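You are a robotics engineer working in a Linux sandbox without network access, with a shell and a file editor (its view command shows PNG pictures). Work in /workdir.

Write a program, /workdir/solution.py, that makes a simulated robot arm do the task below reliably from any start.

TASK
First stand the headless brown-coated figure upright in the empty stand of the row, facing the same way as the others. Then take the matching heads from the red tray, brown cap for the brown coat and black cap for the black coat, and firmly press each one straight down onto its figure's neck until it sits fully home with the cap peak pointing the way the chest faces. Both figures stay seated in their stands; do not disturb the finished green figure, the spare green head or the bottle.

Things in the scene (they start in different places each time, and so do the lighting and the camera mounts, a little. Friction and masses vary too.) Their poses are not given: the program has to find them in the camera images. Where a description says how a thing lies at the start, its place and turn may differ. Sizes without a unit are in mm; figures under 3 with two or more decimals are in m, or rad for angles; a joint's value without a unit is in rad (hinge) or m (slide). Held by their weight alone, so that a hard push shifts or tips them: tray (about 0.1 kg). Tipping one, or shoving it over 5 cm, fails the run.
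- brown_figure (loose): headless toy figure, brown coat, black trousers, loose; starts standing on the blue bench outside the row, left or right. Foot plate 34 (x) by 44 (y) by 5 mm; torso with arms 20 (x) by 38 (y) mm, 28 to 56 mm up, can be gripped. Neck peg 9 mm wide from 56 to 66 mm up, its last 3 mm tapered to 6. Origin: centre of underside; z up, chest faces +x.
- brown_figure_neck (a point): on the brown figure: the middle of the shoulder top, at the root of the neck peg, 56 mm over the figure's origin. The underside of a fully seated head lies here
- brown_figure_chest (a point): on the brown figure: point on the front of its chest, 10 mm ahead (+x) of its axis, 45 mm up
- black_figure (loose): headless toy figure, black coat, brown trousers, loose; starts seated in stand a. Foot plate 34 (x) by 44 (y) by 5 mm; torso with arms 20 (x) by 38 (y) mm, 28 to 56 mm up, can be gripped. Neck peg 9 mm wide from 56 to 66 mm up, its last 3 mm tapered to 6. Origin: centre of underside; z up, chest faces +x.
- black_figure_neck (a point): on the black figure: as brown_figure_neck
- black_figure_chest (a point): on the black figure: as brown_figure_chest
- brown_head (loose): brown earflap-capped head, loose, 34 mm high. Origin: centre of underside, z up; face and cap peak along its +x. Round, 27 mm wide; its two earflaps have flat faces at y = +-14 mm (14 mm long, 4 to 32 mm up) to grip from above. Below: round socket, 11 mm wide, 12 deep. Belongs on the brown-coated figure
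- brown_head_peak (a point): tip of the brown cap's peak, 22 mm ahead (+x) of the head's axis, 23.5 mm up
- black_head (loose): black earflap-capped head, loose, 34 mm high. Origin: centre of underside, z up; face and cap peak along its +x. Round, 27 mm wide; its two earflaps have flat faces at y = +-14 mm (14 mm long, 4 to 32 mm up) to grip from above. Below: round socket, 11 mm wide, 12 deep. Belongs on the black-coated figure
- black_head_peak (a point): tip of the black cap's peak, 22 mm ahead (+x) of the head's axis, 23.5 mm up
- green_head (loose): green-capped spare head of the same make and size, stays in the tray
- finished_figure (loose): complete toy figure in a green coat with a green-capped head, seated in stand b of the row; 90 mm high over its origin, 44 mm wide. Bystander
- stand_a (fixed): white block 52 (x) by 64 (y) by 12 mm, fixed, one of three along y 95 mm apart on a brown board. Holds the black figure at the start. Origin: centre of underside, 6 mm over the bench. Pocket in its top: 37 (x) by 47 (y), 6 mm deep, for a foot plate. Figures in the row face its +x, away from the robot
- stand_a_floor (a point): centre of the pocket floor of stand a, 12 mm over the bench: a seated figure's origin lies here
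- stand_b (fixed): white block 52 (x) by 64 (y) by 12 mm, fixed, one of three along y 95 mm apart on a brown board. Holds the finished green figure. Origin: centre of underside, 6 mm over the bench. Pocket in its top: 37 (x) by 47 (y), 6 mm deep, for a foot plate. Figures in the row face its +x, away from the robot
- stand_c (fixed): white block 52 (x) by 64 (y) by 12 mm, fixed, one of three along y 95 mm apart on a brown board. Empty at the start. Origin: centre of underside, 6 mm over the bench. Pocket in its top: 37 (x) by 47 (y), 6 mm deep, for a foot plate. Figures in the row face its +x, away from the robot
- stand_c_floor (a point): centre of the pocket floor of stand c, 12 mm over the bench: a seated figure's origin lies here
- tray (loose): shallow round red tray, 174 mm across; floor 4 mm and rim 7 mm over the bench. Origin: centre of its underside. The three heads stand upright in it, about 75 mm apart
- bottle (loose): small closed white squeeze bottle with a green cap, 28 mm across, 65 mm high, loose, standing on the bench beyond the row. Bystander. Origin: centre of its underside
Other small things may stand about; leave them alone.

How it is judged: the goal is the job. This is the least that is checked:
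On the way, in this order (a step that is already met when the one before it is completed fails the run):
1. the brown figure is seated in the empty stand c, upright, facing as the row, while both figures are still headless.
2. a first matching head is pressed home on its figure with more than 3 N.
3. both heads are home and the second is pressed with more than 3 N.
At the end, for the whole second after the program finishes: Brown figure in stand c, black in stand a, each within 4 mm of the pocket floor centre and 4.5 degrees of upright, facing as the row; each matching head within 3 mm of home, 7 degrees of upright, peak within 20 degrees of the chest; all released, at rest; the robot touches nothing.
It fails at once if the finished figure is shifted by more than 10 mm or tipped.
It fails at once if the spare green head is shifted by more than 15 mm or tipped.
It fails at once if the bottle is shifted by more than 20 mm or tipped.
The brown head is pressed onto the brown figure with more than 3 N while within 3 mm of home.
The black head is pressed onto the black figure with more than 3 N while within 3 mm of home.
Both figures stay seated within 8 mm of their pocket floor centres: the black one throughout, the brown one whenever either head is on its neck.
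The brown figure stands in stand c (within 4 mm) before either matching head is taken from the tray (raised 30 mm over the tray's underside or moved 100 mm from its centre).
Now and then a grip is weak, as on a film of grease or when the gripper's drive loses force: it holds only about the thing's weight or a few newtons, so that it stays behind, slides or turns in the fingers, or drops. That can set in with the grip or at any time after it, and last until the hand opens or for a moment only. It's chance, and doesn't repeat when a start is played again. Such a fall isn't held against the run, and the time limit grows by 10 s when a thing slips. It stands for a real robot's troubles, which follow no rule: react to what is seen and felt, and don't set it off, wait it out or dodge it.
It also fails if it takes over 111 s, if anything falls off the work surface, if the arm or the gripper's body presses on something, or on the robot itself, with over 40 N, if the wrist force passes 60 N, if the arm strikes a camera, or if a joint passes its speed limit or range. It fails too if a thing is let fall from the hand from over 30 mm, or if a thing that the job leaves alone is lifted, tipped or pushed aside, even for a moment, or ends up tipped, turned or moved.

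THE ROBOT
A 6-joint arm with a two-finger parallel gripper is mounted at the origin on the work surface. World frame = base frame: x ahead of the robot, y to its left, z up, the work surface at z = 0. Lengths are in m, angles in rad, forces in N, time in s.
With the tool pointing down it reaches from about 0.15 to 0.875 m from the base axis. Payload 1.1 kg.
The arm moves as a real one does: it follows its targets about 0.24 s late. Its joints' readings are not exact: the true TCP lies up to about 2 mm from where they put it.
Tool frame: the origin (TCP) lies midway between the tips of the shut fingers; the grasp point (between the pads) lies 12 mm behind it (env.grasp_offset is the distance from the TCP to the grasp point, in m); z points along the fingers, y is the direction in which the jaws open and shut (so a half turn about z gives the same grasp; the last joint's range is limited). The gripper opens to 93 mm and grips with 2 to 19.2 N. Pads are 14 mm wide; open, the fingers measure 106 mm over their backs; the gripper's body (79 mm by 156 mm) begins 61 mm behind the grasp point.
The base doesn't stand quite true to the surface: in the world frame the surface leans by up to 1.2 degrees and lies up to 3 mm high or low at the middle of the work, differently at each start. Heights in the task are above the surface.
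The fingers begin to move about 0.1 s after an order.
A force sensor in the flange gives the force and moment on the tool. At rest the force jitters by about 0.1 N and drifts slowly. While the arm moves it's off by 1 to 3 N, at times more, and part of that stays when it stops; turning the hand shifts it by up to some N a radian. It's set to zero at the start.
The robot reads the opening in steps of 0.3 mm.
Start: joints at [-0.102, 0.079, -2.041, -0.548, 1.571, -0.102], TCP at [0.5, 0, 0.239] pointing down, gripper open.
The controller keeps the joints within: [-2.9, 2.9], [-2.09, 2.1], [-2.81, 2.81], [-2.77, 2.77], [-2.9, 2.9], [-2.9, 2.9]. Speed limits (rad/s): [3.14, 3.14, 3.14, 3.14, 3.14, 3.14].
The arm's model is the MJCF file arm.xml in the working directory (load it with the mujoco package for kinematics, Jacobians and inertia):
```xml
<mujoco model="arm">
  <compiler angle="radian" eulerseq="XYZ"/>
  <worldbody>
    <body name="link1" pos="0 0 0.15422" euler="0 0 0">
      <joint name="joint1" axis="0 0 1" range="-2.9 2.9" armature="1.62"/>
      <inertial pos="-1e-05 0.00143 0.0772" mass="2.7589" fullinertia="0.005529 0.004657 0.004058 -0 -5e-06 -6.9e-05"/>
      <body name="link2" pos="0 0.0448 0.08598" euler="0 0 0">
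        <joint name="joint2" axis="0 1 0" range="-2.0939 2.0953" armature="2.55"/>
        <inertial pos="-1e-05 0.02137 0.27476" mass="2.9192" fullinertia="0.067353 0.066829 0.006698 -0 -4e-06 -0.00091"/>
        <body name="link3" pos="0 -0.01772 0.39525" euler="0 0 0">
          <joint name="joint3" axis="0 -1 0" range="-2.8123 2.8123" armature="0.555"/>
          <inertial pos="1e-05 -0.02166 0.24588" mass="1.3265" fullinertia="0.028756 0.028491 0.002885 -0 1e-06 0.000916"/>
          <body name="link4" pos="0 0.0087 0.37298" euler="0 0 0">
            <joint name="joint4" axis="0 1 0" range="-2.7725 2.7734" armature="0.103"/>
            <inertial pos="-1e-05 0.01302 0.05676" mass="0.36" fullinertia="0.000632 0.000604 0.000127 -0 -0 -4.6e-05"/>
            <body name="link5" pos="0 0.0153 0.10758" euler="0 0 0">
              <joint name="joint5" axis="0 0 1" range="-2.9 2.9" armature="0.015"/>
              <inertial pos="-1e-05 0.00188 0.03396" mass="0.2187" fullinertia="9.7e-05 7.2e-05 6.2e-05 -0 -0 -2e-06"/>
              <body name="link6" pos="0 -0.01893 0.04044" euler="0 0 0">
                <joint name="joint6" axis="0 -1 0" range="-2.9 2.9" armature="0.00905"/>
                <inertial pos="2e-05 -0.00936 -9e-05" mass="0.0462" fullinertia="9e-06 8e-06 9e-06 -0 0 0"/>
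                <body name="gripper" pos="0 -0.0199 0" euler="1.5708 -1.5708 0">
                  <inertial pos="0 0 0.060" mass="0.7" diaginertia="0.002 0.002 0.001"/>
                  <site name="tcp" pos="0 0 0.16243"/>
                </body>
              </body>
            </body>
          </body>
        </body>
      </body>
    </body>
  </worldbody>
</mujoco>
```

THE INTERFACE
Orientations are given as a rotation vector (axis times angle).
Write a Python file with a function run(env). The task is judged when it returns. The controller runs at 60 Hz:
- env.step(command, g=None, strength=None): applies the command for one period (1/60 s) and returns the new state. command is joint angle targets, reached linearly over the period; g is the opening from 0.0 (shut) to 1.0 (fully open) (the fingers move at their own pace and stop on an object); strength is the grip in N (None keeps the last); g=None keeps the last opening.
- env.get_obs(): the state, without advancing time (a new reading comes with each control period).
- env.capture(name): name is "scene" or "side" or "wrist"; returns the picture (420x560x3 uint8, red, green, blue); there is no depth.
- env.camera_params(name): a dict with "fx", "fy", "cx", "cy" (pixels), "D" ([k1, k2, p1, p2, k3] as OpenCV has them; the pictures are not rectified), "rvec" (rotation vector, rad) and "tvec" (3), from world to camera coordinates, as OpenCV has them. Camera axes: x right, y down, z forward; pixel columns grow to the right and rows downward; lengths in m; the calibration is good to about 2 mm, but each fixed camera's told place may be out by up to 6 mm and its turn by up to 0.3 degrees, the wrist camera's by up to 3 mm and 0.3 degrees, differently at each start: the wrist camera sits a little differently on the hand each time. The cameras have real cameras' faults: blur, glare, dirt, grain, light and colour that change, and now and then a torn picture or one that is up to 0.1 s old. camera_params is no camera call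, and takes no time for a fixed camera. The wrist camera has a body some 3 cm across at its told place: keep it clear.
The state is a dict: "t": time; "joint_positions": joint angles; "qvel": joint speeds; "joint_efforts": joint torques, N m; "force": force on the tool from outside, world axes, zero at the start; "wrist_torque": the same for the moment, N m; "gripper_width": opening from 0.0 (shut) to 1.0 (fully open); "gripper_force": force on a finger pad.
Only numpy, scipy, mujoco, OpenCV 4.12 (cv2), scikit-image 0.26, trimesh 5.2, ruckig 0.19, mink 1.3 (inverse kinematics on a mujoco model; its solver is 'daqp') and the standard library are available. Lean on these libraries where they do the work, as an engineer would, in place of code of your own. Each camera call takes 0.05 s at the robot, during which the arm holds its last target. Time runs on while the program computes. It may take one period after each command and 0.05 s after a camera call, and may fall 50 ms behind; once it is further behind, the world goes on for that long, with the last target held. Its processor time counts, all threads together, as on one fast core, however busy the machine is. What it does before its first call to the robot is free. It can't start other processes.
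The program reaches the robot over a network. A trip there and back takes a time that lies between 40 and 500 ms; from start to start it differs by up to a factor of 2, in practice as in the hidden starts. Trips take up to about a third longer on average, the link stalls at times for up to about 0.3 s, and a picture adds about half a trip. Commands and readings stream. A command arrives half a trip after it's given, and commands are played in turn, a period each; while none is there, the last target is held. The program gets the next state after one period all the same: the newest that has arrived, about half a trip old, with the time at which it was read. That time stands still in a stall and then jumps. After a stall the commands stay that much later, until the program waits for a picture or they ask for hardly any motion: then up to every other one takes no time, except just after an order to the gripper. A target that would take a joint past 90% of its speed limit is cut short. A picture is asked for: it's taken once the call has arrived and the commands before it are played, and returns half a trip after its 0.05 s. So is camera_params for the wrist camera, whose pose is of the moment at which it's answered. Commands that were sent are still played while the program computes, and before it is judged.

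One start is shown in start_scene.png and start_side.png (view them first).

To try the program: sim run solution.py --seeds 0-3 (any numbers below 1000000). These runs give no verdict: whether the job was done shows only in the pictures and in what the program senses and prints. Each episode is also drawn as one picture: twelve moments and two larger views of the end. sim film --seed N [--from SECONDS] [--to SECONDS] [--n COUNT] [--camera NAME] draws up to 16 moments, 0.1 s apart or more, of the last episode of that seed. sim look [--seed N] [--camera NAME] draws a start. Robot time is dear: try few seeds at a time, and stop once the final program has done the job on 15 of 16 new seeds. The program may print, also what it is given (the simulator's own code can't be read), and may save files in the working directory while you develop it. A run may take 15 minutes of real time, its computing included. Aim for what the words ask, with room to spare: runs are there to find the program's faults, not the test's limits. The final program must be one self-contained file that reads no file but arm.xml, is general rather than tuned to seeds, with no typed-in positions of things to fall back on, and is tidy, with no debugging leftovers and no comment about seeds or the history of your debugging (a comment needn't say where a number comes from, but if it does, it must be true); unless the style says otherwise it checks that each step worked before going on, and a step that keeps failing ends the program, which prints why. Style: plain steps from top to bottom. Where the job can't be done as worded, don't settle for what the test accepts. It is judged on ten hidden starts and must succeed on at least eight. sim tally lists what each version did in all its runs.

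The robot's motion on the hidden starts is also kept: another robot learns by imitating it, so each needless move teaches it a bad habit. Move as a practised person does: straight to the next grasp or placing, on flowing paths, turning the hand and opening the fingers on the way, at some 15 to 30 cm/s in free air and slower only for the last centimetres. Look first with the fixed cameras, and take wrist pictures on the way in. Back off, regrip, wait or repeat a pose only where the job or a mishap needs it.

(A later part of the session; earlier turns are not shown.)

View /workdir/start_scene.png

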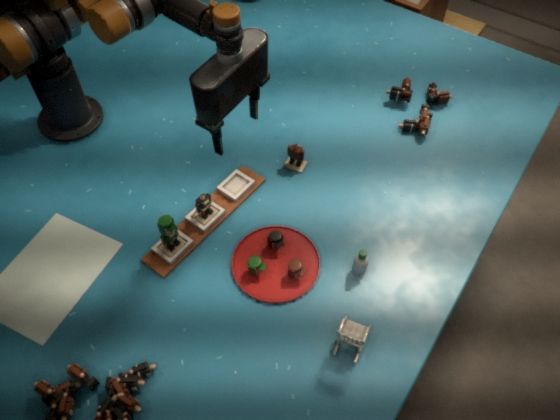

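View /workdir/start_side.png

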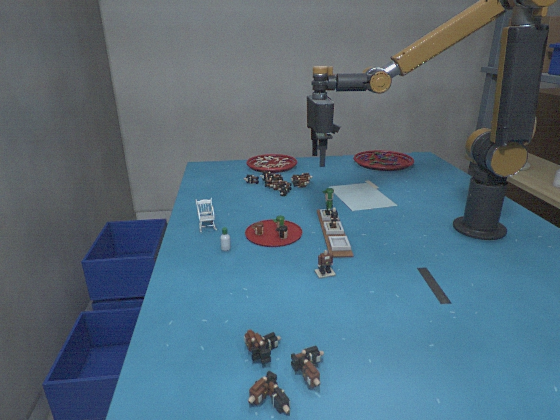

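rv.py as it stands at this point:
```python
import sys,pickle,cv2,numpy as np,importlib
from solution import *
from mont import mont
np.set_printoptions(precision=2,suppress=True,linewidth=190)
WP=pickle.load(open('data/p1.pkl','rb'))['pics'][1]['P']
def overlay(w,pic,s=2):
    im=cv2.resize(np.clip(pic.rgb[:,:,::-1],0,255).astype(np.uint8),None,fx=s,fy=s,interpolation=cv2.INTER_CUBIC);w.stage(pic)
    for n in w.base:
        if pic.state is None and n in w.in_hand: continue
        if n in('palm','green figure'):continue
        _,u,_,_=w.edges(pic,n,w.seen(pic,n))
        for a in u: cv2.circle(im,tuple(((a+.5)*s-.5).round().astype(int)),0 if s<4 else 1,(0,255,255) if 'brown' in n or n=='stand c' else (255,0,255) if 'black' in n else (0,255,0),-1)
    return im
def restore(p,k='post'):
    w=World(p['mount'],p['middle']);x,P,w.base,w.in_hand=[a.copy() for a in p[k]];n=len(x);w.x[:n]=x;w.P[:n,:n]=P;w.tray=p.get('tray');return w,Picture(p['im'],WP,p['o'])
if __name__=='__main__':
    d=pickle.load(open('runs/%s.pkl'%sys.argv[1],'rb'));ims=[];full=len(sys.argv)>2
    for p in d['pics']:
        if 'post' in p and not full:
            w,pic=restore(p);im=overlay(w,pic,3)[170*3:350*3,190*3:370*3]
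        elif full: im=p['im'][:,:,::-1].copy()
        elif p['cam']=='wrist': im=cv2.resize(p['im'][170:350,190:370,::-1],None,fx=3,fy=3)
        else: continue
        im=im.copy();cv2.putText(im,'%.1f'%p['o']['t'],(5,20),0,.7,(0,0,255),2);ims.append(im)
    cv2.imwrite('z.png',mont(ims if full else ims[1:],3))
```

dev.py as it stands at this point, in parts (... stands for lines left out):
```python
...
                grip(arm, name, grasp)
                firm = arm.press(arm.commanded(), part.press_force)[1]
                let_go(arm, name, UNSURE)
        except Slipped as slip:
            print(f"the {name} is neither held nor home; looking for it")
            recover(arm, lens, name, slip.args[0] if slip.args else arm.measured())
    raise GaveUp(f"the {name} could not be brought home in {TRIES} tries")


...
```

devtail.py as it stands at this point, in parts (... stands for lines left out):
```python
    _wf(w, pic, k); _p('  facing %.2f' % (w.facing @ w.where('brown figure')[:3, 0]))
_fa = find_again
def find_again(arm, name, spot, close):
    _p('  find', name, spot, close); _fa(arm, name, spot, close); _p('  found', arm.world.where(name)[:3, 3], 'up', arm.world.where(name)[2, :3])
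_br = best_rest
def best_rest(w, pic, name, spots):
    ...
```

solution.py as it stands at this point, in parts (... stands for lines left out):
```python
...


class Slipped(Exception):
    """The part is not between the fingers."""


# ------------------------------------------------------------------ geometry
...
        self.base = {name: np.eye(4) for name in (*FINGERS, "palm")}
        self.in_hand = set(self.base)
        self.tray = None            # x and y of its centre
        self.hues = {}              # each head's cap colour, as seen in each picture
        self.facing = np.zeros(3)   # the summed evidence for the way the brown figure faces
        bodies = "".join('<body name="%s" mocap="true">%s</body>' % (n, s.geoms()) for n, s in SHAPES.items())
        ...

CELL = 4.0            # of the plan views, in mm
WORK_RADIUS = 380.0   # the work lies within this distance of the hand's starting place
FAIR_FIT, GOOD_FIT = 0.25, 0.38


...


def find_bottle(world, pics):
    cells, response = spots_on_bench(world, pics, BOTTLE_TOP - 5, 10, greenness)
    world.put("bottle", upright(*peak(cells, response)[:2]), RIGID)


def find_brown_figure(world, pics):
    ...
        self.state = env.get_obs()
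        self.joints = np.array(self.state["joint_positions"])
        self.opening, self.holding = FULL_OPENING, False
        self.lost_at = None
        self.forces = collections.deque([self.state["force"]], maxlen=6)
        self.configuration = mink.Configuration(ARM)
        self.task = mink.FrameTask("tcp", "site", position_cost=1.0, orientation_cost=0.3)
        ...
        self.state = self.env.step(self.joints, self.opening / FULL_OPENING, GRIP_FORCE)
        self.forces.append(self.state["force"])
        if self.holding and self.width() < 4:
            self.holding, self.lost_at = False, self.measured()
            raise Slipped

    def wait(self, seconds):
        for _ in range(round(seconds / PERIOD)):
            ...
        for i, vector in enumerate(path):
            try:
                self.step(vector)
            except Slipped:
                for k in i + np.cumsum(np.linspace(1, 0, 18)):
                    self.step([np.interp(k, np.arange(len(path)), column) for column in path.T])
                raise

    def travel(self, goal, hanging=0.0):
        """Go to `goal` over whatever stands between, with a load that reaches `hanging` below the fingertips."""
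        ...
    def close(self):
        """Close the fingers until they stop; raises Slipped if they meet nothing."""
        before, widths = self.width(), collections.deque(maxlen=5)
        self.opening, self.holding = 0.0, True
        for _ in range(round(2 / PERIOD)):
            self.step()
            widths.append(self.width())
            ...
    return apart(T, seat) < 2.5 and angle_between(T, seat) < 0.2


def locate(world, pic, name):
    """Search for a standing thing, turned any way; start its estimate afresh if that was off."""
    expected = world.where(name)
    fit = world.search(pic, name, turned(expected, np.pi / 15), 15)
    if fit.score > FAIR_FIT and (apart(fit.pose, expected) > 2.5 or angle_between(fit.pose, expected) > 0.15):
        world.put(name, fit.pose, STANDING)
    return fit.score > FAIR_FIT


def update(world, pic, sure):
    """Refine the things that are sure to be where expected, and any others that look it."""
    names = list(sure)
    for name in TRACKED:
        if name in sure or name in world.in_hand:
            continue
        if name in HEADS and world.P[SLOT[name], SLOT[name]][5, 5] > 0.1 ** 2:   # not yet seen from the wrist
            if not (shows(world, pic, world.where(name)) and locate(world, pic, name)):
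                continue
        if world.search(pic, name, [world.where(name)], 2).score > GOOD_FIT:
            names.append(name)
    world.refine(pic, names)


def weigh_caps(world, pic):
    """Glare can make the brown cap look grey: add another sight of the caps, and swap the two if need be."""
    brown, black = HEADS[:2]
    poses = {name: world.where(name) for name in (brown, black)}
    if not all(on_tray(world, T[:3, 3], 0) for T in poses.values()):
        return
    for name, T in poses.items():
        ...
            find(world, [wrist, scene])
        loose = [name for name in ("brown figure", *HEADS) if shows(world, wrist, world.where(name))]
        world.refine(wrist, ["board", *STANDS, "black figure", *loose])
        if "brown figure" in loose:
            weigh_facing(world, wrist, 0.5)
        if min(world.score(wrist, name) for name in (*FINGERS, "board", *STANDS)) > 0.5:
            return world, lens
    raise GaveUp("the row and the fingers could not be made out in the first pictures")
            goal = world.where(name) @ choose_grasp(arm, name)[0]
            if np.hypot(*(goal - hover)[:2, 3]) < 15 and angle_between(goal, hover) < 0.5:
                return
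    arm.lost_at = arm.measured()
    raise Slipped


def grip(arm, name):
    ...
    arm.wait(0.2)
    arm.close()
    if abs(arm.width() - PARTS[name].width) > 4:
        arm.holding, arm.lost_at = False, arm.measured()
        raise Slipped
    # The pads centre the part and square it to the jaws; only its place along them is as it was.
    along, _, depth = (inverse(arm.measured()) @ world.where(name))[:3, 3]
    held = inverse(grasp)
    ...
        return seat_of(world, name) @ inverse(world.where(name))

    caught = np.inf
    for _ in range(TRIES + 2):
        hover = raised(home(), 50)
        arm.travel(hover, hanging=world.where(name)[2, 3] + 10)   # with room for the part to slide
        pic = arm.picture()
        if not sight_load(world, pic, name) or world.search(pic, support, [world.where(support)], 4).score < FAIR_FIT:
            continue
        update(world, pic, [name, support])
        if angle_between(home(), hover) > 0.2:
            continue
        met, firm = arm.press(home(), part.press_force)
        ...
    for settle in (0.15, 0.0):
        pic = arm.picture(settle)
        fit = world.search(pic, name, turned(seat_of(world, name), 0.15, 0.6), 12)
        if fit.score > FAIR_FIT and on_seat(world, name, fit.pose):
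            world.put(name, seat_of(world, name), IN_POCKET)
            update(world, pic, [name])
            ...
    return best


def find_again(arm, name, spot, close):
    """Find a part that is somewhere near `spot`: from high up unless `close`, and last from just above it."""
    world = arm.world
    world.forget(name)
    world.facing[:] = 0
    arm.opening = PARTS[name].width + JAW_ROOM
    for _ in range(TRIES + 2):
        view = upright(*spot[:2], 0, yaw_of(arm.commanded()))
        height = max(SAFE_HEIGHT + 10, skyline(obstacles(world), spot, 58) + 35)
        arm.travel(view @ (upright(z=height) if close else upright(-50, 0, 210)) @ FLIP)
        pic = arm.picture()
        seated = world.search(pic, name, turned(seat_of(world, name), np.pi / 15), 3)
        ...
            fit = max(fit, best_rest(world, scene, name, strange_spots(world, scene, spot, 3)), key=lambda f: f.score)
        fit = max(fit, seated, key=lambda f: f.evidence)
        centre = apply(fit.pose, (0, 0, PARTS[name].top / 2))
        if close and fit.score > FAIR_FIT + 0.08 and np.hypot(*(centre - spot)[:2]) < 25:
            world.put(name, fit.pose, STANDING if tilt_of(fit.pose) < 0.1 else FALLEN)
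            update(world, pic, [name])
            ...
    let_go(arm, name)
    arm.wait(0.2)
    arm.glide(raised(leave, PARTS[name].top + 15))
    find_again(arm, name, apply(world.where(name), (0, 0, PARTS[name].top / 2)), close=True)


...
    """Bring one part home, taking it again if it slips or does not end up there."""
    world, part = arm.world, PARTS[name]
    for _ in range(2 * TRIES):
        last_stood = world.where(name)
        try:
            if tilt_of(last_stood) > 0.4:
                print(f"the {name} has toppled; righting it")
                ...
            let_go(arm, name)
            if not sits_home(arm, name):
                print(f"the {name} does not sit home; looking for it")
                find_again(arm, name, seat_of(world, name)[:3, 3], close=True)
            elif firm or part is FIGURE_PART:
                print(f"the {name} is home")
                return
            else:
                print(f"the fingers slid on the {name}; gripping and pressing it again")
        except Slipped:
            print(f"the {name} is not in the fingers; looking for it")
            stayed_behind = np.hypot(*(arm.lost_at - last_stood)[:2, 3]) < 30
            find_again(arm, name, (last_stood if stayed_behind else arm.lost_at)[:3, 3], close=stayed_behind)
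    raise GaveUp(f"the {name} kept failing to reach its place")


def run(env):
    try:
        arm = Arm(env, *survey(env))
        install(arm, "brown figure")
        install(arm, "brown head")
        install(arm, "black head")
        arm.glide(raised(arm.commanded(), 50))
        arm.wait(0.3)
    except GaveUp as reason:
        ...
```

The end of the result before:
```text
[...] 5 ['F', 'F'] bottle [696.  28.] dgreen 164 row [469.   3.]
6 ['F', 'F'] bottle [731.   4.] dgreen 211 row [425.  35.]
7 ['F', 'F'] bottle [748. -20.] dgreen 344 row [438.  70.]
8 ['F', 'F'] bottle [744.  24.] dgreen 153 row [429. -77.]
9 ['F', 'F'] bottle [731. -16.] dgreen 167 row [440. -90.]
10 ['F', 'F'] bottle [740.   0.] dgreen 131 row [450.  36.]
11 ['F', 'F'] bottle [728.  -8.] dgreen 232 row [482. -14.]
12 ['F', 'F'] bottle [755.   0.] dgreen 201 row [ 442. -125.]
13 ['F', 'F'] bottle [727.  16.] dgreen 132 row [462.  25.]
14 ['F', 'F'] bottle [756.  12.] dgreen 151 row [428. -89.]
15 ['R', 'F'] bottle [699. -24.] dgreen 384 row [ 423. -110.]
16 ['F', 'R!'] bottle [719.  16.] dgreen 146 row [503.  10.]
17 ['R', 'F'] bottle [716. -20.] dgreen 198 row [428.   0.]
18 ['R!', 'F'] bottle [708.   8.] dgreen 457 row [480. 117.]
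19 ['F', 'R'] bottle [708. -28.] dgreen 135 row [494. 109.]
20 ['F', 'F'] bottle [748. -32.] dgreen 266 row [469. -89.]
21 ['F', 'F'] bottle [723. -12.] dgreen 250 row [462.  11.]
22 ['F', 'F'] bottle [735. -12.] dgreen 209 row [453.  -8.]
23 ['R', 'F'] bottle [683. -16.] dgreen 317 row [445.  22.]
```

```bash
cd /workdir; python - <<'E'
s=open('solution.py').read()
def rep(a,b):
    global s
    assert a in s,a
    s=s.replace(a,b)
rep('''10, greenness)
''','''10, greenness)
    response[apply(inverse(world.where("board")), cells)[..., 0] < 0] = -np.inf   # it stands beyond the row
''')
rep("on_tray(world, T[:3, 3], 0) for T","on_tray(world, T[:3, 3], 0) and tilt_of(T) < 0.1 for T")
open('solution.py','w').write(s)
E
cat solution.py devtail.py > dev.py; sim run dev.py --seeds 18-21 > o.txt; grep -v ' see ' o.txt | cut -c1-140; grep -o 'sc 0.[0-9]*' o.txt | sort | head -3
```

```text
seed 18: ran (51.58 s, 2.33 s of it while the program computed)
  peaks (forces smoothed over 0.04 s; joint_speed as a share of its limit): {'wrist_N': 8.31, 'joint_speed': 0.71}
  printed:
      1.2   facing 0.53
      3.2   facing 1.67
      4.7   grip w 19.9 F 15.0 q6 1.06
    the brown figure is not in the fingers; looking for it
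      5.7   find brown figure [628.98  87.67   0.  ] True
      7.9   rest [607.  92. 635.  80.] 0.63 [627.5   86.81   0.  ] [0. 0. 1.]
      8.0   found [626.93  86.76  -0.  ] up [ 0. -0.  1.]
      9.7   facing 1.29
     11.2   grip w 19.9 F 15.0 q6 1.02
     16.5   press corr [0.09 0.14] met -0.01 firm True end -0.05 Fmax [1.14 0.72 5.27] T 2.3
    the brown figure is home
     24.3   grip w 27.8 F 15.0 q6 2.41
     29.9   press corr [ 0.13 -0.02] met 0.03 firm True end -0.00 Fmax [2.   0.81 8.15] T 2.5
    the brown head is home
     34.6   grip w 27.8 F 15.0 q6 0.15
     37.7   press corr [0. 0.] met 0.29 firm True end 0.28 Fmax [0.86 0.58 4.42] T 1.3
     42.9   grip w 27.8 F 15.0 q6 -2.19
     48.2   press corr [-1.    0.03] met 1.12 firm True end 1.09 Fmax [2.03 0.68 8.03] T 2.2
    the black head is home
     50.1 end runs/222305747.pkl
seed 19: ran (35.65 s, 1.08 s of it while the program computed)
  peaks (forces smoothed over 0.04 s; joint_speed as a share of its limit): {'wrist_N': 9.6, 'joint_speed': 0.69}
  printed:
      1.1   facing 0.36
      3.5   facing 2.54
      5.0   grip w 19.9 F 15.0 q6 1.06
     10.5   press corr [-0.47  0.13] met -0.14 firm True end -0.18 Fmax [0.93 0.86 4.76] T 2.4
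    the brown figure is home
     15.9   grip w 27.8 F 15.0 q6 -0.23
     21.6   press corr [-0.53  0.42] met 0.84 firm True end 0.79 Fmax [1.74 0.78 8.05] T 2.3
    the brown head is home
     27.0   grip w 27.8 F 15.0 q6 -0.41
     32.3   press corr [-0.33  0.23] met -0.45 firm True end -0.48 Fmax [1.74 0.81 8.94] T 2.6
    the black head is home
     34.2 end runs/222305746.pkl
seed 20: ran (37.83 s, 1.18 s of it while the program computed)
  peaks (forces smoothed over 0.04 s; joint_speed as a share of its limit): {'wrist_N': 9.31, 'joint_speed': 0.71}
  printed:
      1.0   facing 0.32
      2.9   facing 2.13
      4.3   grip w 19.9 F 15.0 q6 0.51
      8.8   press corr [-0.54 -0.01] met 0.43 firm True end 0.37 Fmax [1.63 0.66 6.26] T 2.1
    the brown figure is home
     13.7   grip w 27.8 F 15.0 q6 2.87
     19.5   press corr [0.12 0.17] met -0.06 firm True end -0.10 Fmax [2.   1.13 8.98] T 2.4
    the brown head is home
     25.0   grip w 27.8 F 15.0 q6 -2.76
     31.8   press corr [ 0.28 -0.15] met -5.07 firm False end -5.07 Fmax [0.99 1.25 1.89] T 3.5
    the fingers slid on the black head; gripping and pressing it again
     33.5   grip w 27.8 F 15.0 q6 -0.09
     34.5   press corr [0. 0.] met -0.11 firm True end -0.13 Fmax [1.97 0.55 7.95] T 1.1
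    the black head is home
     36.4 end runs/222305642.pkl
seed 21: ran (37.83 s, 1.27 s of it while the program computed)
  peaks (forces smoothed over 0.04 s; joint_speed as a share of its limit): {'wrist_N': 8.8, 'joint_speed': 0.7}
  printed:
      1.3   facing 0.74
      3.3   facing 2.62
      4.8   grip w 19.9 F 15.0 q6 -0.84
      9.3   press corr [-0.1   0.79] met 0.70 firm True end 0.69 Fmax [0.9  0.59 4.44] T 2.1
    the brown figure is home
     18.5   grip w 27.8 F 15.0 q6 -1.51
     23.8   press corr [-0.52  0.22] met -0.38 firm True end -0.41 Fmax [2.11 0.72 8.53] T 2.7
    the brown head is home
     28.4   grip w 27.8 F 15.0 q6 0.10
     34.4   press corr [-0.15 -0.01] met -0.31 firm True end -0.33 Fmax [1.78 0.89 7.83] T 2.7
    the black head is home
     36.3 end runs/222305848.pkl
seed 18 drawn, picture: /workdir/pics/film_48_18.png
seed 19 drawn, picture: /workdir/pics/film_48_19.png
seed 20 drawn, picture: /workdir/pics/film_48_20.png
seed 21 drawn, picture: /workdir/pics/film_48_21.png
4 run
sc 0.36
sc 0.36
sc 0.37
```

```bash
cd /workdir; cat > q7.py <<'E'
from rv import *
for r in sys.argv[1:]:
    d=pickle.load(open('runs/%s.pkl'%r,'rb'));print(r)
    for p in d['pics']:
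        s='%5.1f %s q6 %5.2f tcp %s'%(p['o']['t'],p['cam'],p['o']['joint_positions'][5],tcp_pose(p['o']['joint_positions'])[:3,3].round())
        if 'post' in p:
            w,pic=restore(p);s+=' '+' '.join('%s %s yaw %.2f sc %.2f %s'%(n[:2],w.where(n)[:2,3].round(),yaw_of(w.where(n)),w.score(pic,n),n in p['names']) for n in HEADS[:2])
        print(s)
E
python q7.py 222305848 222305747
```

View /workdir/pics/film_48_18.png

```text
222305848
  0.2 scene q6 -0.10 tcp [500.   0. 238.]
  0.6 wrist q6 -0.10 tcp [500.   0. 238.] br [698.  90.] yaw -1.26 sc 0.07 False bl [629.  90.] yaw 3.11 sc 0.62 True
  3.1 wrist q6 -0.84 tcp [616. -95.  89.] br [698.  90.] yaw -1.26 sc 0.00 False bl [629.  90.] yaw 3.11 sc 0.62 True
  7.1 wrist q6 -1.55 tcp [490.  18. 104.] br [698.  90.] yaw -1.26 sc 0.02 False bl [629.  90.] yaw 3.11 sc 0.68 True
 10.2 wrist q6 -1.57 tcp [488.  19.  52.] br [698.  90.] yaw -1.26 sc 0.00 False bl [629.  90.] yaw 3.11 sc 0.62 True
 13.6 wrist q6  1.31 tcp [700.  91.  76.] br [695.  92.] yaw 1.57 sc 0.48 True bl [629.  90.] yaw 3.11 sc 0.54 True
 16.9 wrist q6 -1.51 tcp [698.  93.  76.] br [695.  92.] yaw 1.57 sc 0.58 True bl [629.  90.] yaw 3.11 sc 0.60 True
 21.0 wrist q6  0.02 tcp [491.  20. 138.] br [ 0. -0.] yaw -0.00 sc 0.56 True bl [630.  90.] yaw 3.11 sc 0.65 True
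 24.5 wrist q6  0.03 tcp [489.  19.  85.] br [489.  18.] yaw -0.08 sc 0.53 True bl [629.  90.] yaw 3.11 sc 0.66 True
 26.7 wrist q6  0.10 tcp [631.  91.  78.] br [489.  18.] yaw -0.08 sc 0.00 False bl [629.  90.] yaw 3.11 sc 0.59 True
 31.6 wrist q6 -2.78 tcp [507. 205. 135.] br [489.  18.] yaw -0.08 sc 0.62 True bl [-0. -0.] yaw -3.14 sc 0.52 True
 35.2 wrist q6 -2.78 tcp [506. 205.  82.] br [489.  18.] yaw -0.08 sc 0.00 False bl [504. 204.] yaw -0.07 sc 0.66 True
222305747
  0.2 scene q6 -0.10 tcp [499.   0. 238.]
  0.6 wrist q6 -0.10 tcp [499.   0. 238.] br [ 625. -159.] yaw -1.42 sc 0.24 True bl [ 658. -100.] yaw 2.76 sc 0.49 True
  3.1 wrist q6  1.04 tcp [628.  87.  88.] br [ 626. -158.] yaw -1.42 sc 0.00 False bl [ 658. -100.] yaw 2.76 sc 0.00 False
  7.1 wrist q6  0.29 tcp [628.  88.  88.] br [ 626. -159.] yaw -1.42 sc 0.00 False bl [ 659. -100.] yaw 2.76 sc 0.62 True
  9.6 wrist q6  1.01 tcp [627.  87.  87.] br [ 626. -158.] yaw -1.42 sc 0.00 False bl [658. -99.] yaw 2.76 sc 0.00 False
 14.2 wrist q6 -1.57 tcp [502.   7. 101.] br [ 626. -158.] yaw -1.42 sc 0.39 False bl [659. -99.] yaw 2.76 sc 0.47 True
 17.2 wrist q6 -1.59 tcp [502.   8.  49.] br [ 626. -158.] yaw -1.42 sc 0.00 False bl [659. -99.] yaw 2.76 sc 0.34 False
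 20.5 wrist q6  1.09 tcp [ 625. -159.   80.] br [ 625. -161.] yaw -2.74 sc 0.51 True bl [659. -99.] yaw 2.76 sc 0.57 True
 22.6 wrist q6  2.41 tcp [ 624. -162.   79.] br [ 625. -161.] yaw -2.74 sc 0.49 True bl [659. -99.] yaw 2.76 sc 0.60 True
 27.3 wrist q6 -0.04 tcp [502.   7. 134.] br [-0. -0.] yaw 0.00 sc 0.56 True bl [659. -99.] yaw 2.76 sc 0.50 True
 30.7 wrist q6 -0.04 tcp [503.   8.  82.] br [504.   8.] yaw -0.05 sc 0.43 True bl [658. -99.] yaw 2.76 sc 0.45 True
 33.0 wrist q6  0.15 tcp [658. -99.  81.] br [504.   8.] yaw -0.05 sc 0.00 False bl [658. -99.] yaw 2.76 sc 0.55 True
 41.3 wrist q6 -2.19 tcp [ 659. -100.   81.] br [504.   8.] yaw -0.05 sc 0.00 False bl [659. -99.] yaw 1.96 sc 0.63 True
 46.0 wrist q6  0.17 tcp [513. 106. 134.] br [504.   8.] yaw -0.04 sc 0.49 True bl [ 0. -0.] yaw -0.00 sc 0.36 True
 48.9 wrist q6  0.18 tcp [513. 106.  84.] br [504.   8.] yaw -0.04 sc 0.54 True bl [514. 107.] yaw -0.07 sc 0.47 True
```

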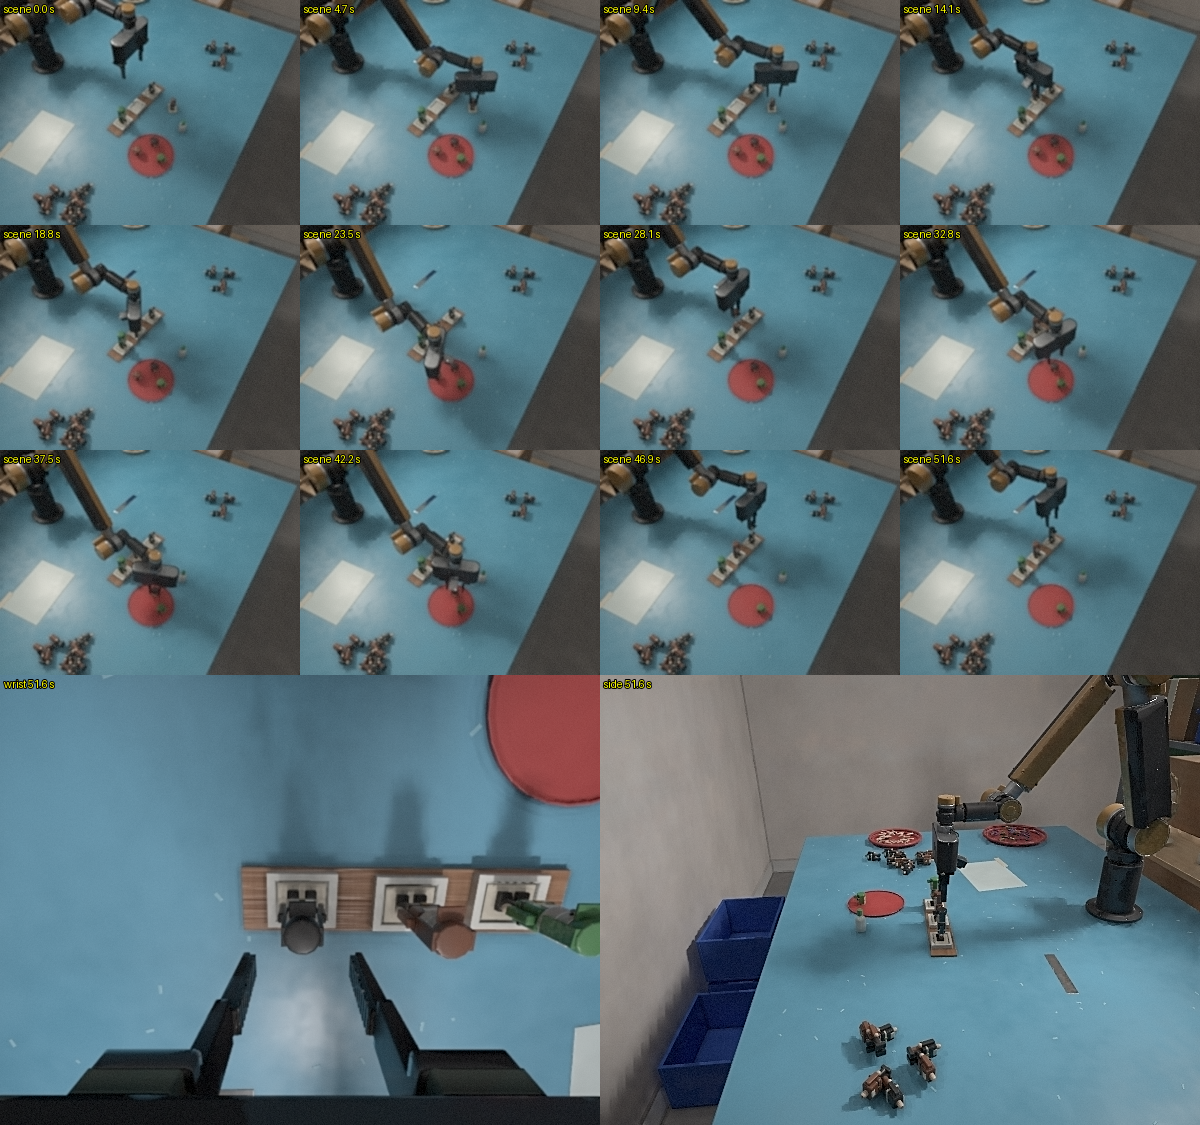

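```bash
cd /workdir; python - <<'E'
s=open('solution.py').read()
def rep(a,b):
    global s
    assert a in s,a
    s=s.replace(a,b)
rep('''    """The part is not between the fingers."""
''','''    """The part is not in the fingers. It was lost with the hand at `near`; `close` if it can't have gone far."""

    def __init__(self, near, close):
        self.near, self.close = near, close
''')
rep("        self.lost_at = None\n","        self.gripped_at = None\n")
rep('''            self.holding, self.lost_at = False, self.measured()
            raise Slipped
''','''            self.holding, here = False, self.measured()
            stayed_behind = np.hypot(*(here - self.gripped_at)[:2, 3]) < 30
            raise Slipped(self.gripped_at if stayed_behind else here, stayed_behind)
''')
rep("self.opening, self.holding = 0.0, True\n","self.opening, self.holding, self.gripped_at = 0.0, True, self.commanded()\n")
rep('''    arm.lost_at = arm.measured()
    raise Slipped
''','''    raise Slipped(arm.commanded(), close=True)
''')
rep('''        arm.holding, arm.lost_at = False, arm.measured()
        raise Slipped
''','''        arm.holding = False
        raise Slipped(arm.commanded(), close=True)
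''')
rep('''def find_again(arm, name, spot, close):
    """Find a part that is somewhere near `spot`: from high up unless `close`, and last from just above it."""
    world = arm.world
''','''def find_again(arm, name, near, close):
    """Find a part somewhere below the hand pose `near`: from high up unless `close`, and last from just above it."""
    world, spot = arm.world, near[:3, 3] * (1, 1, 0)
''')
rep('''        view = upright(*spot[:2], 0, yaw_of(arm.commanded()))
        height = max(SAFE_HEIGHT + 10, skyline(obstacles(world), spot, 58) + 35)
''','''        view = upright(*spot[:2], 0, yaw_of(near))
        height = max(SAFE_HEIGHT + 2, PARTS[name].top + 20, skyline(obstacles(world), spot, 58) + 35)
''')
rep("find_again(arm, name, apply(world.where(name), (0, 0, PARTS[name].top / 2)), close=True)","find_again(arm, name, leave, close=True)")
rep("find_again(arm, name, seat_of(world, name)[:3, 3], close=True)","find_again(arm, name, arm.commanded(), close=True)")
rep('''        except Slipped:
            print(f"the {name} is not in the fingers; looking for it")
            stayed_behind = np.hypot(*(arm.lost_at - last_stood)[:2, 3]) < 30
            find_again(arm, name, (last_stood if stayed_behind else arm.lost_at)[:3, 3], close=stayed_behind)
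''','''        except Slipped as slip:
            print(f"the {name} is not in the fingers; looking for it")
            find_again(arm, name, slip.near, slip.close)
''')
s=s.replace("last_stood","T")
rep("np.hypot(*(centre - spot)[:2]) < 25","np.hypot(*(centre - spot)[:2]) < 30")
a=s.index("def locate(");b=s.index("def weigh_caps(")
s=s[:a]+'''def locate(world, pic, name):
    """Search for a standing thing, turned any way; start its estimate afresh if that was off."""
    expected = world.where(name)
    fit = world.search(pic, name, turned(expected, np.pi / 15), 15)
    if fit.score > GOOD_FIT:
        world.well_seen.add(name)
    if apart(fit.pose, expected) < 2.5 and angle_between(fit.pose, expected) < 0.15:
        return fit.score > FAINT_FIT
    if fit.score > FAIR_FIT:
        world.put(name, fit.pose, STANDING)
    return fit.score > FAIR_FIT


def update(world, pic, sure):
    """Refine the things that are sure to be where expected, and any others that look it."""
    names = list(sure)
    for name in TRACKED:
        if name in sure or name in world.in_hand:
            continue
        if name in HEADS and name not in world.well_seen:
            if not (shows(world, pic, world.where(name)) and locate(world, pic, name)):
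                continue
        if world.search(pic, name, [world.where(name)], 2).score > GOOD_FIT:
            names.append(name)
    world.refine(pic, names)


'''+s[b:]
rep("FAIR_FIT, GOOD_FIT = 0.25, 0.38","# Scores of an edge fit: enough where a thing was expected, enough to find it, and beyond doubt.\nFAINT_FIT, FAIR_FIT, GOOD_FIT = 0.18, 0.25, 0.38")
rep("        self.hues = {}","        self.well_seen = set()      # the things whose turn a wrist picture has shown clearly\n        self.hues = {}")
rep('''        if "brown figure" in loose:''','''        world.well_seen = {name for name in loose if world.score(wrist, name) > GOOD_FIT + 0.05}
        if "brown figure" in loose:''')
rep('''"board", *STANDS)) > 0.5:''','''"board", *STANDS)) > GOOD_FIT:''')
rep('''    for _ in range(TRIES + 2):
        hover = raised(home(), 50)''','''    for attempt in range(TRIES + 2):
        hover = raised(home(), 50)''')
rep('''        if not sight_load(world, pic, name) or world.search(pic, support, [world.where(support)], 4).score < FAIR_FIT:
            continue
        update(world, pic, [name, support])
''','''        sighted = [name] if sight_load(world, pic, name) else []
        if world.search(pic, support, [world.where(support)], 4).score > FAIR_FIT:
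            sighted.append(support)
        if len(sighted) < 2 and attempt == 0:   # one more picture; after that, earlier ones and touch must do
            continue
        update(world, pic, sighted)
''')
rep("if fit.score > FAIR_FIT and on_seat(","if fit.score > FAINT_FIT and on_seat(")
rep('''        install(arm, "brown head")
        install(arm, "black head")
''','''        for head in head_order(arm):
            install(arm, head)
''')
rep('''def run(env):''','''def head_order(arm):
    """First the head that needs less turning of the hand, unless only the other has been seen well."""
    def effort(name):
        grasp = arm.world.where(name) @ choose_grasp(arm, name)[0]
        turn = abs(wrist_angle(grasp) - wrist_angle(arm.commanded())) - abs(wrist_angle(grasp))
        return name not in arm.world.well_seen, turn

    return sorted(("brown head", "black head"), key=effort)


def run(env):''')
open('solution.py','w').write(s)
E
sed -i "s/_p('  find', name, spot, close)/_p('  find', name, spot[:3, 3], close)/" devtail.py; sed -n '1,45p;290,720p' solution.py; awk 'length>120' solution.py
```

```text
"""Seat the brown figure in the empty stand, then press the matching heads onto both figures.

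Things are found roughly by colour, then exactly by fitting models of their edges to wrist
pictures. One Kalman filter holds their poses along with the errors of the camera mount, the
joint readings and the bench plane. Lengths are in mm, angles in rad, poses are 4x4 matrices.
"""
import collections
import dataclasses
import itertools

import cv2
import mink
import mujoco
import numpy as np
import trimesh
from scipy.spatial.transform import Rotation

cv2.setNumThreads(1)

ARM = mujoco.MjModel.from_xml_path("arm.xml")
ARM_DATA = mujoco.MjData(ARM)
PERIOD = 1 / 60
FULL_OPENING = 93.0


class GaveUp(Exception):
    """A step kept failing."""


class Slipped(Exception):
    """The part is not in the fingers. It was lost with the hand at `near`; `close` if it can't have gone far."""

    def __init__(self, near, close):
        self.near, self.close = near, close


# ------------------------------------------------------------------ geometry

def pose(xyz=(0, 0, 0), turn=(0, 0, 0)):
    T = np.eye(4)
    T[:3, :3] = cv2.Rodrigues(np.array(turn, float))[0]
    T[:3, 3] = xyz
    return T


    def __init__(self, told_mount, middle):
        self.told_mount, self.middle = told_mount, np.array([middle[0], middle[1], 0])
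        self.x = np.zeros(15 + 6 * len(SHAPES))
        self.P = np.diag(np.r_[[1.7] * 3, [0.003] * 3, [0.0015] * 6, 2.5, 0.012, 0.012,
                               np.tile(RIGID, len(SHAPES))] ** 2)
        self.base = {name: np.eye(4) for name in (*FINGERS, "palm")}
        self.in_hand = set(self.base)
        self.tray = None            # x and y of its centre
        self.well_seen = set()      # the things whose turn a wrist picture has shown clearly
        self.hues = {}              # each head's cap colour, as seen in each picture
        self.facing = np.zeros(3)   # the summed evidence for the way the brown figure faces
        bodies = "".join('<body name="%s" mocap="true">%s</body>' % (n, s.geoms()) for n, s in SHAPES.items())
        self.model = mujoco.MjModel.from_xml_string("<mujoco><worldbody>%s</worldbody></mujoco>" % bodies)
        self.data = mujoco.MjData(self.model)

    def put(self, name, T, spread, in_hand=False):
        """Start the estimate of a thing afresh."""
        slot = SLOT[name]
        self.base[name] = T
        self.in_hand = self.in_hand | {name} if in_hand else self.in_hand - {name}
        self.x[slot] = self.P[slot, :] = self.P[:, slot] = 0
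        self.P[slot, slot] = np.diag(np.square(spread))

    def forget(self, name):
        self.base.pop(name, None)
        self.in_hand = self.in_hand - {name}

    def drift(self):
        """The joint readings' errors differ a little from one arm pose to the next."""
        self.P[JOINTS, JOINTS] += np.eye(6) * 0.0004 ** 2

    def where(self, name, x=None):
        """A thing's pose on the bench, or in the hand if it is held."""
        change = (self.x if x is None else x)[SLOT[name]]
        return nudged(self.base[name], change[:3], change[3:])

    def bench(self, x):
        height, *lean = x[BENCH]
        return pose(self.middle + (0, 0, height), (*lean, 0)) @ pose(-self.middle)

    def hand(self, state, x=None):
        """The hand's true pose over the bench."""
        x = self.x if x is None else x
        return inverse(self.bench(x)) @ tcp_pose(state["joint_positions"] + x[JOINTS])

    def camera_from(self, pic, in_hand, x=None):
        """The transform from the hand, or else from the bench, to the picture's camera."""
        x = self.x if x is None else x
        if pic.state is None:
            return pic.told @ self.bench(x)
        camera = self.told_mount @ pose(x[MOUNT][:3], x[MOUNT][3:])
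        return inverse(camera if in_hand else self.hand(pic.state, x) @ camera)

    def placed(self, pic, name, x=None):
        """As `where`, but with the fingers as far open as they were for the picture."""
        if name in FINGERS:
            return pose((0, FINGERS[name] * pic.state["gripper_width"] * FULL_OPENING / 2, 0))
        return self.where(name, x)

    def seen(self, pic, name):
        """A thing's pose in the picture's camera."""
        return self.camera_from(pic, name in self.in_hand) @ self.placed(pic, name)

    def show(self, name, T):
        """Set a thing's solids before the camera at T, for the tests of what hides what."""
        i = self.model.body(name).mocapid[0]
        self.data.mocap_pos[i] = T[:3, 3]
        mujoco.mju_mat2Quat(self.data.mocap_quat[i], T[:3, :3].ravel())
        mujoco.mj_kinematics(self.model, self.data)

    def stage(self, pic):
        """Show every known thing where it is thought to be."""
        for name in SHAPES:
            shown = name in self.base and (pic.state is not None or name not in self.in_hand)
            self.show(name, self.seen(pic, name) if shown else pose((0, 0, -1e4)))

    def unhidden(self, points):
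        """Which of these points, given in the camera's frame, no staged solid hides."""
        ranges = np.linalg.norm(points, axis=1)
        hit, geom = np.empty(len(points)), np.empty(len(points), np.int32)
        mujoco.mj_multiRay(self.model, self.data, np.zeros(3), (points / ranges[:, None]).ravel(),
                           None, True, -1, geom, hit, None, len(points), 1e4)
        return (hit < 0) | (hit > ranges)

    def edges(self, pic, name, T):
        """The visible edge samples of a thing at camera pose T: points, pixels, normals, lengths."""
        self.show(name, T)
        points, pieces = SHAPES[name].edges_from(inverse(T)[:3, 3])
        seen = apply(T, points)
        pixels = pic.project(seen)
        along = pic.project(seen + pieces @ T[:3, :3].T) - pixels
        lengths = np.linalg.norm(along, axis=1)
        keep = pic.contains(pixels) & (lengths > 0.1) & self.unhidden(seen)
        return points[keep], pixels[keep], along[keep, ::-1] * (-1, 1) / lengths[keep, None], lengths[keep]

    def search(self, pic, name, guesses, reach):
        """Try each guessed pose, slid by up to `reach` pixels, and return the Fit with most evidence."""
        self.stage(pic)
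        camera = self.camera_from(pic, name in self.in_hand)
        best = Fit(-np.inf, 0.0, guesses[0])
        for guess in guesses:
            points, pixels, normals, lengths = self.edges(pic, name, camera @ guess)
            if len(points) < 12:
                continue
            score, shift = pic.match(pixels, normals, lengths, reach)
            evidence = score * np.sqrt(lengths.sum())
            if evidence > best.evidence:
                probe = pic.project(apply(camera, apply(guess, points.mean(0)) + np.eye(3, k=-1)))
                slide = np.linalg.solve((probe[1:] - probe[0]).T, shift)
                best = Fit(evidence, score, nudged(guess, (*slide, 0)))
        return best

    def score(self, pic, name):
        self.stage(pic)
        return pic.match(*self.edges(pic, name, self.seen(pic, name))[1:], 0)[0]

    def refine(self, pic, names, reaches=(4, 3, 2, 2)):
        """Kalman update from the edges of the named things in a wrist picture."""
        self.stage(pic)
        varied = self.x + 1e-5 * np.eye(len(self.x))
        cameras = {held: [self.camera_from(pic, held, x) for x in varied[:BENCH.stop]] for held in (False, True)}
        samples = []
        for name in names:
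            held = name in self.in_hand
            camera, T = self.camera_from(pic, held), self.placed(pic, name)
            points, pixels, normals, lengths = self.edges(pic, name, camera @ T)
            if len(points) < 12:
                continue
            # How far each edge sample moves along its normal per unit of each state variable.
            poses = [c @ T for c in cameras[held]] + [camera @ self.placed(pic, name, x) for x in varied[SLOT[name]]]
            moved = pic.project(np.array([apply(p, points) for p in poses])) - pixels
            J = np.zeros((len(points), len(self.x)))
            J[:, np.r_[:BENCH.stop, SLOT[name]]] = np.einsum("kij,ij->ik", moved, normals) / 1e-5
            samples.append((name, points, normals, lengths, J))
        if not samples:
            return
        J = np.vstack([sample[4] for sample in samples])
        prior, information = self.x.copy(), np.linalg.inv(self.P)
        for reach in reaches:
            offsets, weights = [], []
            for name, points, normals, lengths, _ in samples:
                offset, clear = pic.edge_offsets(pic.project(apply(self.seen(pic, name), points)), normals, reach)
                offsets.append(offset)
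                weights.append(clear * lengths / (20 * 0.5 ** 2))  # 20 px of edge is worth one reading of 0.5 px
            offsets, weights = np.concatenate(offsets), np.concatenate(weights)
            step = np.zeros(len(prior))
            for width in (0.8 * reach, 0.5 * reach, 0.5 * reach):
                JW = J.T * (weights / (1 + ((offsets - J @ step) / width) ** 2) ** 2)
                H = information + JW @ J
                step = np.linalg.solve(H, JW @ offsets + information @ (prior - self.x))
            self.x += step
        self.P = np.linalg.inv(H)


# ------------------------------------------------------------------ finding things

CELL = 4.0            # of the plan views, in mm
WORK_RADIUS = 380.0   # the work lies within this distance of the hand's starting place
# Scores of an edge fit: enough where a thing was expected, enough to find it, and beyond doubt.
FAINT_FIT, FAIR_FIT, GOOD_FIT = 0.18, 0.25, 0.38


def turned(T, step, span=np.pi):
    """T turned about the vertical in steps, up to `span` either way."""
    return [nudged(T, turn=(0, 0, a)) for a in np.arange(-span, span - 1e-6, step)]


def in_view(world, pic, pixels):
    """Which pixels lie in the picture and, in a wrist picture, clear of the fingers."""
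    if pic.state is None:
        return pic.contains(pixels)
    return pic.contains(pixels) & (pixels[..., 1] < pic.project(world.camera_from(pic, True)[:3, 3])[1])


def colours_at(world, pic, T, points):
    """The log colours at points of a thing that stands at T."""
    return np.log(pic.colours(pic.project(apply(world.camera_from(pic, False) @ T, points))) + 8)


def cap_hue(world, pic, T):
    """Green over red on top of a head: least for the brown cap, most for the green."""
    red, green, _ = colours_at(world, pic, T, list(itertools.product((-5, 0, 5), (-5, 0, 5), [HEAD_TOP]))).mean(0)
    return green - red


def plan_view(world, pic, height):
    """The picture laid onto a level plane: cell positions, log colours, and which cells it covers."""
    steps = np.arange(-WORK_RADIUS, WORK_RADIUS, CELL)
    cells = np.stack(np.meshgrid(steps, steps, [height], indexing="ij"), -1)[:, :, 0] + world.middle
    pixels = pic.project(apply(world.camera_from(pic, False), cells))
    return cells, np.log(pic.colours(pixels) + 8), in_view(world, pic, pixels)


def mask_known(world, pic, cells, covered):
    """Those of the covered cells that no known thing hides."""
    world.stage(pic)
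    clear = covered.copy()
    clear[covered] = world.unhidden(apply(world.camera_from(pic, False), cells[covered]))
    return clear


def blend(world, pics, height, feature):
    """A plan of feature(red, green, blue), taken from the first picture that covers each place."""
    plan = None
    for pic in reversed(pics):
        cells, colours, covered = plan_view(world, pic, height)
        value = feature(*np.moveaxis(colours, -1, 0))
        plan = np.where(covered, value, np.median(value[covered]) if plan is None else plan)
    return cells, plan.astype(np.float32)


def peak(cells, plan):
    return cells[np.unravel_index(plan.argmax(), plan.shape)]


def peaks(cells, plan, count, apart):
    """The places of the highest values of a plan, at least `apart` from one another."""
    plan, found = plan.copy(), []
    for _ in range(count):
        found.append(peak(cells, plan))
        plan[np.linalg.norm(cells - found[-1], axis=-1) < apart] = -np.inf
    return found


def stencil_response(plan, inside, outline):
    """Mean of the plan over `inside` less its mean over the rest of `outline`, at every place."""
    ring = outline & ~inside
    return cv2.filter2D(plan, -1, (inside / inside.sum() - ring / ring.sum()).astype(np.float32))


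def stencil_grid(radius):
    steps = np.arange(-(radius // CELL), radius // CELL + 1) * CELL
    return np.meshgrid(steps, steps, indexing="ij")


def spot_response(plan, radius, surround):
    r = np.hypot(*stencil_grid(surround))
    return stencil_response(plan, r < radius, r < surround)


def warmth(red, green, blue):
    """0 on the blue bench, 1 on anything brown or red, and between on white."""
    return np.clip((red - blue + 0.2) / 0.4, 0, 1)


def greenness(red, green, blue):
    return np.maximum(green - np.maximum(red, blue), 0)


def disc(width):
    return cv2.getStructuringElement(cv2.MORPH_ELLIPSE, (int(width / CELL) | 1,) * 2)


def on_board(world, points, margin):
    return (abs(apply(inverse(world.where("board")), points))[..., :2] < np.add(BOARD_HALF, margin)).all(-1)


def on_tray(world, points, margin):
    return np.linalg.norm(points[..., :2] - world.tray, axis=-1) < TRAY_RADIUS + margin


def ground(world, point):
    """The height of the surface under a point: bench, tray, board or stand."""
    for stand in STANDS:
        if (abs(apply(inverse(world.where(stand)), point))[:2] < (26, 32)).all():
            return BOARD_TOP + (POCKET_FLOOR if stand == "stand c" else STAND_TOP)
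    return BOARD_TOP * on_board(world, point, 0) + TRAY_FLOOR * on_tray(world, point, 0)


def find_tray(world, pics):
    cells, plan = blend(world, pics, TRAY_FLOOR, lambda r, g, b: np.clip(r - g, -0.1, 0.3))
    world.tray = peak(cells, spot_response(plan, TRAY_RADIUS, TRAY_RADIUS + 15))[:2]


def find_row(world, pics):
    """Place the board, its three stands and the two figures that stand in them."""
    wrist = pics[0]
    cells, plan = blend(world, pics, BOARD_TOP, warmth)
    plan[on_tray(world, cells, 5)] = 0
    gx, gy = stencil_grid(BOARD_HALF[1] + 20)
    fits = []
    for yaw in np.radians(np.arange(-24, 25, 4)):
        across, along = abs(gx * np.cos(yaw) + gy * np.sin(yaw)), abs(gy * np.cos(yaw) - gx * np.sin(yaw))
        response = stencil_response(plan, *((across < BOARD_HALF[0] + m) & (along < BOARD_HALF[1] + m)
                                            for m in (0, 12)))
        fits.append((response.max(), *peak(cells, response)[:2], 0, yaw))
    rough = upright(*max(fits)[1:])
    board = world.search(wrist, "board", turned(rough, 0.01, 0.06), 8).pose
    world.put("board", board, STANDING)

    stands = [world.search(wrist, "stand a", [board @ upright(0, k * STAND_PITCH, BOARD_TOP)], 6).pose
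              for k in (-1, 0, 1)]

    above = [(0, y, z) for y in (-6, 0, 6) for z in range(40, 97, 4)]
    pocket = [(x, y, 14) for x in (-6, 0, 6) for y in (-9, -5, 5, 9)]
    green = stands.pop(np.argmax([greenness(*colours_at(world, wrist, stand, above).T).mean() for stand in stands]))
    black, empty = sorted(stands, key=lambda stand: colours_at(world, wrist, stand, pocket).mean())
    for name, stand in zip(STANDS, (black, green, empty)):
        world.put(name, stand, (4, 4, 0.1, 0.001, 0.001, 0.02))
    world.put("green figure", green @ upright(z=POCKET_FLOOR), RIGID)
    world.put("black figure", black @ upright(z=POCKET_FLOOR), (3, 3, *IN_POCKET[2:]))


def shows(world, pic, T):
    """Whether a small thing at T lies well inside the picture."""
    corners = list(itertools.product((-12, 12), (-12, 12), (0, 40)))
    return in_view(world, pic, pic.project(apply(world.camera_from(pic, False) @ T, corners))).all()


def clearest(world, pics, T):
    return next((pic for pic in pics if shows(world, pic, T)), pics[-1])


def find_heads(world, pics):
    """The heads are the three least red spots in the tray."""
    cells, plan = blend(world, pics, TRAY_FLOOR + HEAD_TOP,
                        lambda r, g, b: cv2.morphologyEx(cv2.blur(g - r, (3, 3)), cv2.MORPH_TOPHAT, disc(52)))
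    response = spot_response(plan, 12, 27)
    response[~on_tray(world, cells, -25)] = -np.inf
    found = []
    for x, y, _ in peaks(cells, response, 3, 45):
        rough = upright(x, y, TRAY_FLOOR)
        pic = clearest(world, pics, rough)
        head = world.search(pic, "brown head", turned(rough, np.pi / 15), 6).pose
        found.append((cap_hue(world, pic, head), head))
    for name, (hue, head) in zip(HEADS, sorted(found, key=lambda item: item[0])):
        world.put(name, head, STANDING)
        world.hues[name] = [hue]


def spots_on_bench(world, pics, height, radius, feature):
    """A plan of how much every picture shows a spot of feature(red, green, blue), beside the row and the tray."""
    responses = []
    for pic in pics:
        cells, colours, covered = plan_view(world, pic, height)
        spots = spot_response(feature(*np.moveaxis(colours, -1, 0)), radius, 3 * radius)
        responses.append(np.where(covered, np.clip(spots, 1e-3, 0.8), 0.08))
    response = cv2.blur(np.prod(responses, axis=0), (3, 3))
    response[on_board(world, cells, 12) | on_tray(world, cells, 12)] = -np.inf
    response[np.linalg.norm(cells - world.middle, axis=-1) > WORK_RADIUS] = -np.inf
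    return cells, response


def find_bottle(world, pics):
    cells, response = spots_on_bench(world, pics, BOTTLE_TOP - 5, 10, greenness)
    response[apply(inverse(world.where("board")), cells)[..., 0] < 0] = -np.inf   # it stands beyond the row
    world.put("bottle", upright(*peak(cells, response)[:2]), RIGID)


def find_brown_figure(world, pics):
    """Of the dark brown spots on the bench, take the one most like a standing figure."""
    cells, response = spots_on_bench(world, pics, 40, 15, lambda r, g, b: np.clip(r - b, -0.4, 0.3) - 0.5 * b)
    fits = []
    for x, y, _ in peaks(cells, response, 6, 35):
        rough = upright(x, y)
        fits.append(world.search(clearest(world, pics, rough), "brown figure", turned(rough, np.pi / 15), 9))
        if fits[-1].score > GOOD_FIT:
            break
    world.put("brown figure", max(fits, key=lambda fit: fit.score).pose, STANDING)


def strange_spots(world, pic, near, count):
    """Spots that no known thing accounts for, the likeliest first for something dropped at `near`."""
    cells, colours, covered = plan_view(world, pic, 14)
    covered = mask_known(world, pic, cells, covered)
    red, green, blue = np.moveaxis(colours, -1, 0)
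    board = on_board(world, cells, 5)
    strange = np.zeros(covered.shape, np.float32)
    for region, feature, weight in ((~on_tray(world, cells, 6) & ~board, red - 1.3 * blue, 1.0),
                                    (on_tray(world, cells, -6), green - red, 1.0), (board, -red, 0.5)):
        region = region & covered
        if region.any():
            strange[region] = weight * np.clip((feature[region] - np.median(feature[region])) / 0.35, 0, 1)
    response = spot_response(strange, 15, 45)
    return peaks(cells, response / (1 + (np.linalg.norm(cells - near, axis=-1) / 200) ** 2), count, 30)


# ------------------------------------------------------------------ moving

FLIP = pose(turn=(np.pi, 0, 0))   # from an upright pose to a hand that points down
WRIST_LIMIT = 2.87
ARM_SIDE_OFFSET = 51.0            # the hand lies this far beside the arm's vertical plane
SAFE_HEIGHT = 76.0                # clears the bottle and other small things
GRIP_FORCE = 15.0
TOPS = {"brown figure": FIGURE_TOP, "black figure": FIGURE_TOP, "green figure": 91.0, "bottle": BOTTLE_TOP,
        **dict.fromkeys(HEADS, HEAD_TOP)}


def obstacles(world, but=None):
    """Rows of x, y and top height of the things that stand about."""
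    return np.array([world.where(name)[:3, 3] + (0, 0, top) for name, top in TOPS.items()
                     if name in world.base and name not in world.in_hand and name != but])


def skyline(columns, points, radius):
    """For each point, the greatest height of the obstacles within `radius` of it."""
    near = np.linalg.norm(points[..., None, :2] - columns[:, :2], axis=-1) < radius
    return (near * columns[:, 2]).max(-1)


def smooth(u):
    """Minimum-jerk progress from 0 to 1."""
    u = np.clip(u, 0, 1)
    return u ** 3 * (10 - 15 * u + 6 * u * u)


def duration(distance, turn=0.0):
    return 0.35 + max(abs(distance) / 230, abs(turn) / 1.4)


def base_angle(x, y):
    return np.arctan2(y, x) - np.arcsin(ARM_SIDE_OFFSET / np.hypot(x, y))


def wrist_angle(T):
    """The last joint's angle with the hand at T."""
    return wrap(base_angle(*T[:2, 3]) - yaw_of(T))


def to_vector(T):
    """x, y, z, yaw, pitch, roll of a hand pose, the yaw unwrapped as the last joint must take it."""
    _, pitch, roll = Rotation.from_matrix((T @ FLIP)[:3, :3]).as_euler("ZYX")
    yaw = base_angle(*T[:2, 3]) - np.clip(wrist_angle(T), -WRIST_LIMIT, WRIST_LIMIT)
    return np.r_[T[:3, 3], yaw, pitch, roll]


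def to_pose(vector):
    return pose(vector[:3], Rotation.from_euler("ZYX", vector[3:]).as_rotvec()) @ FLIP


def arc(start, end, columns, hanging):
```

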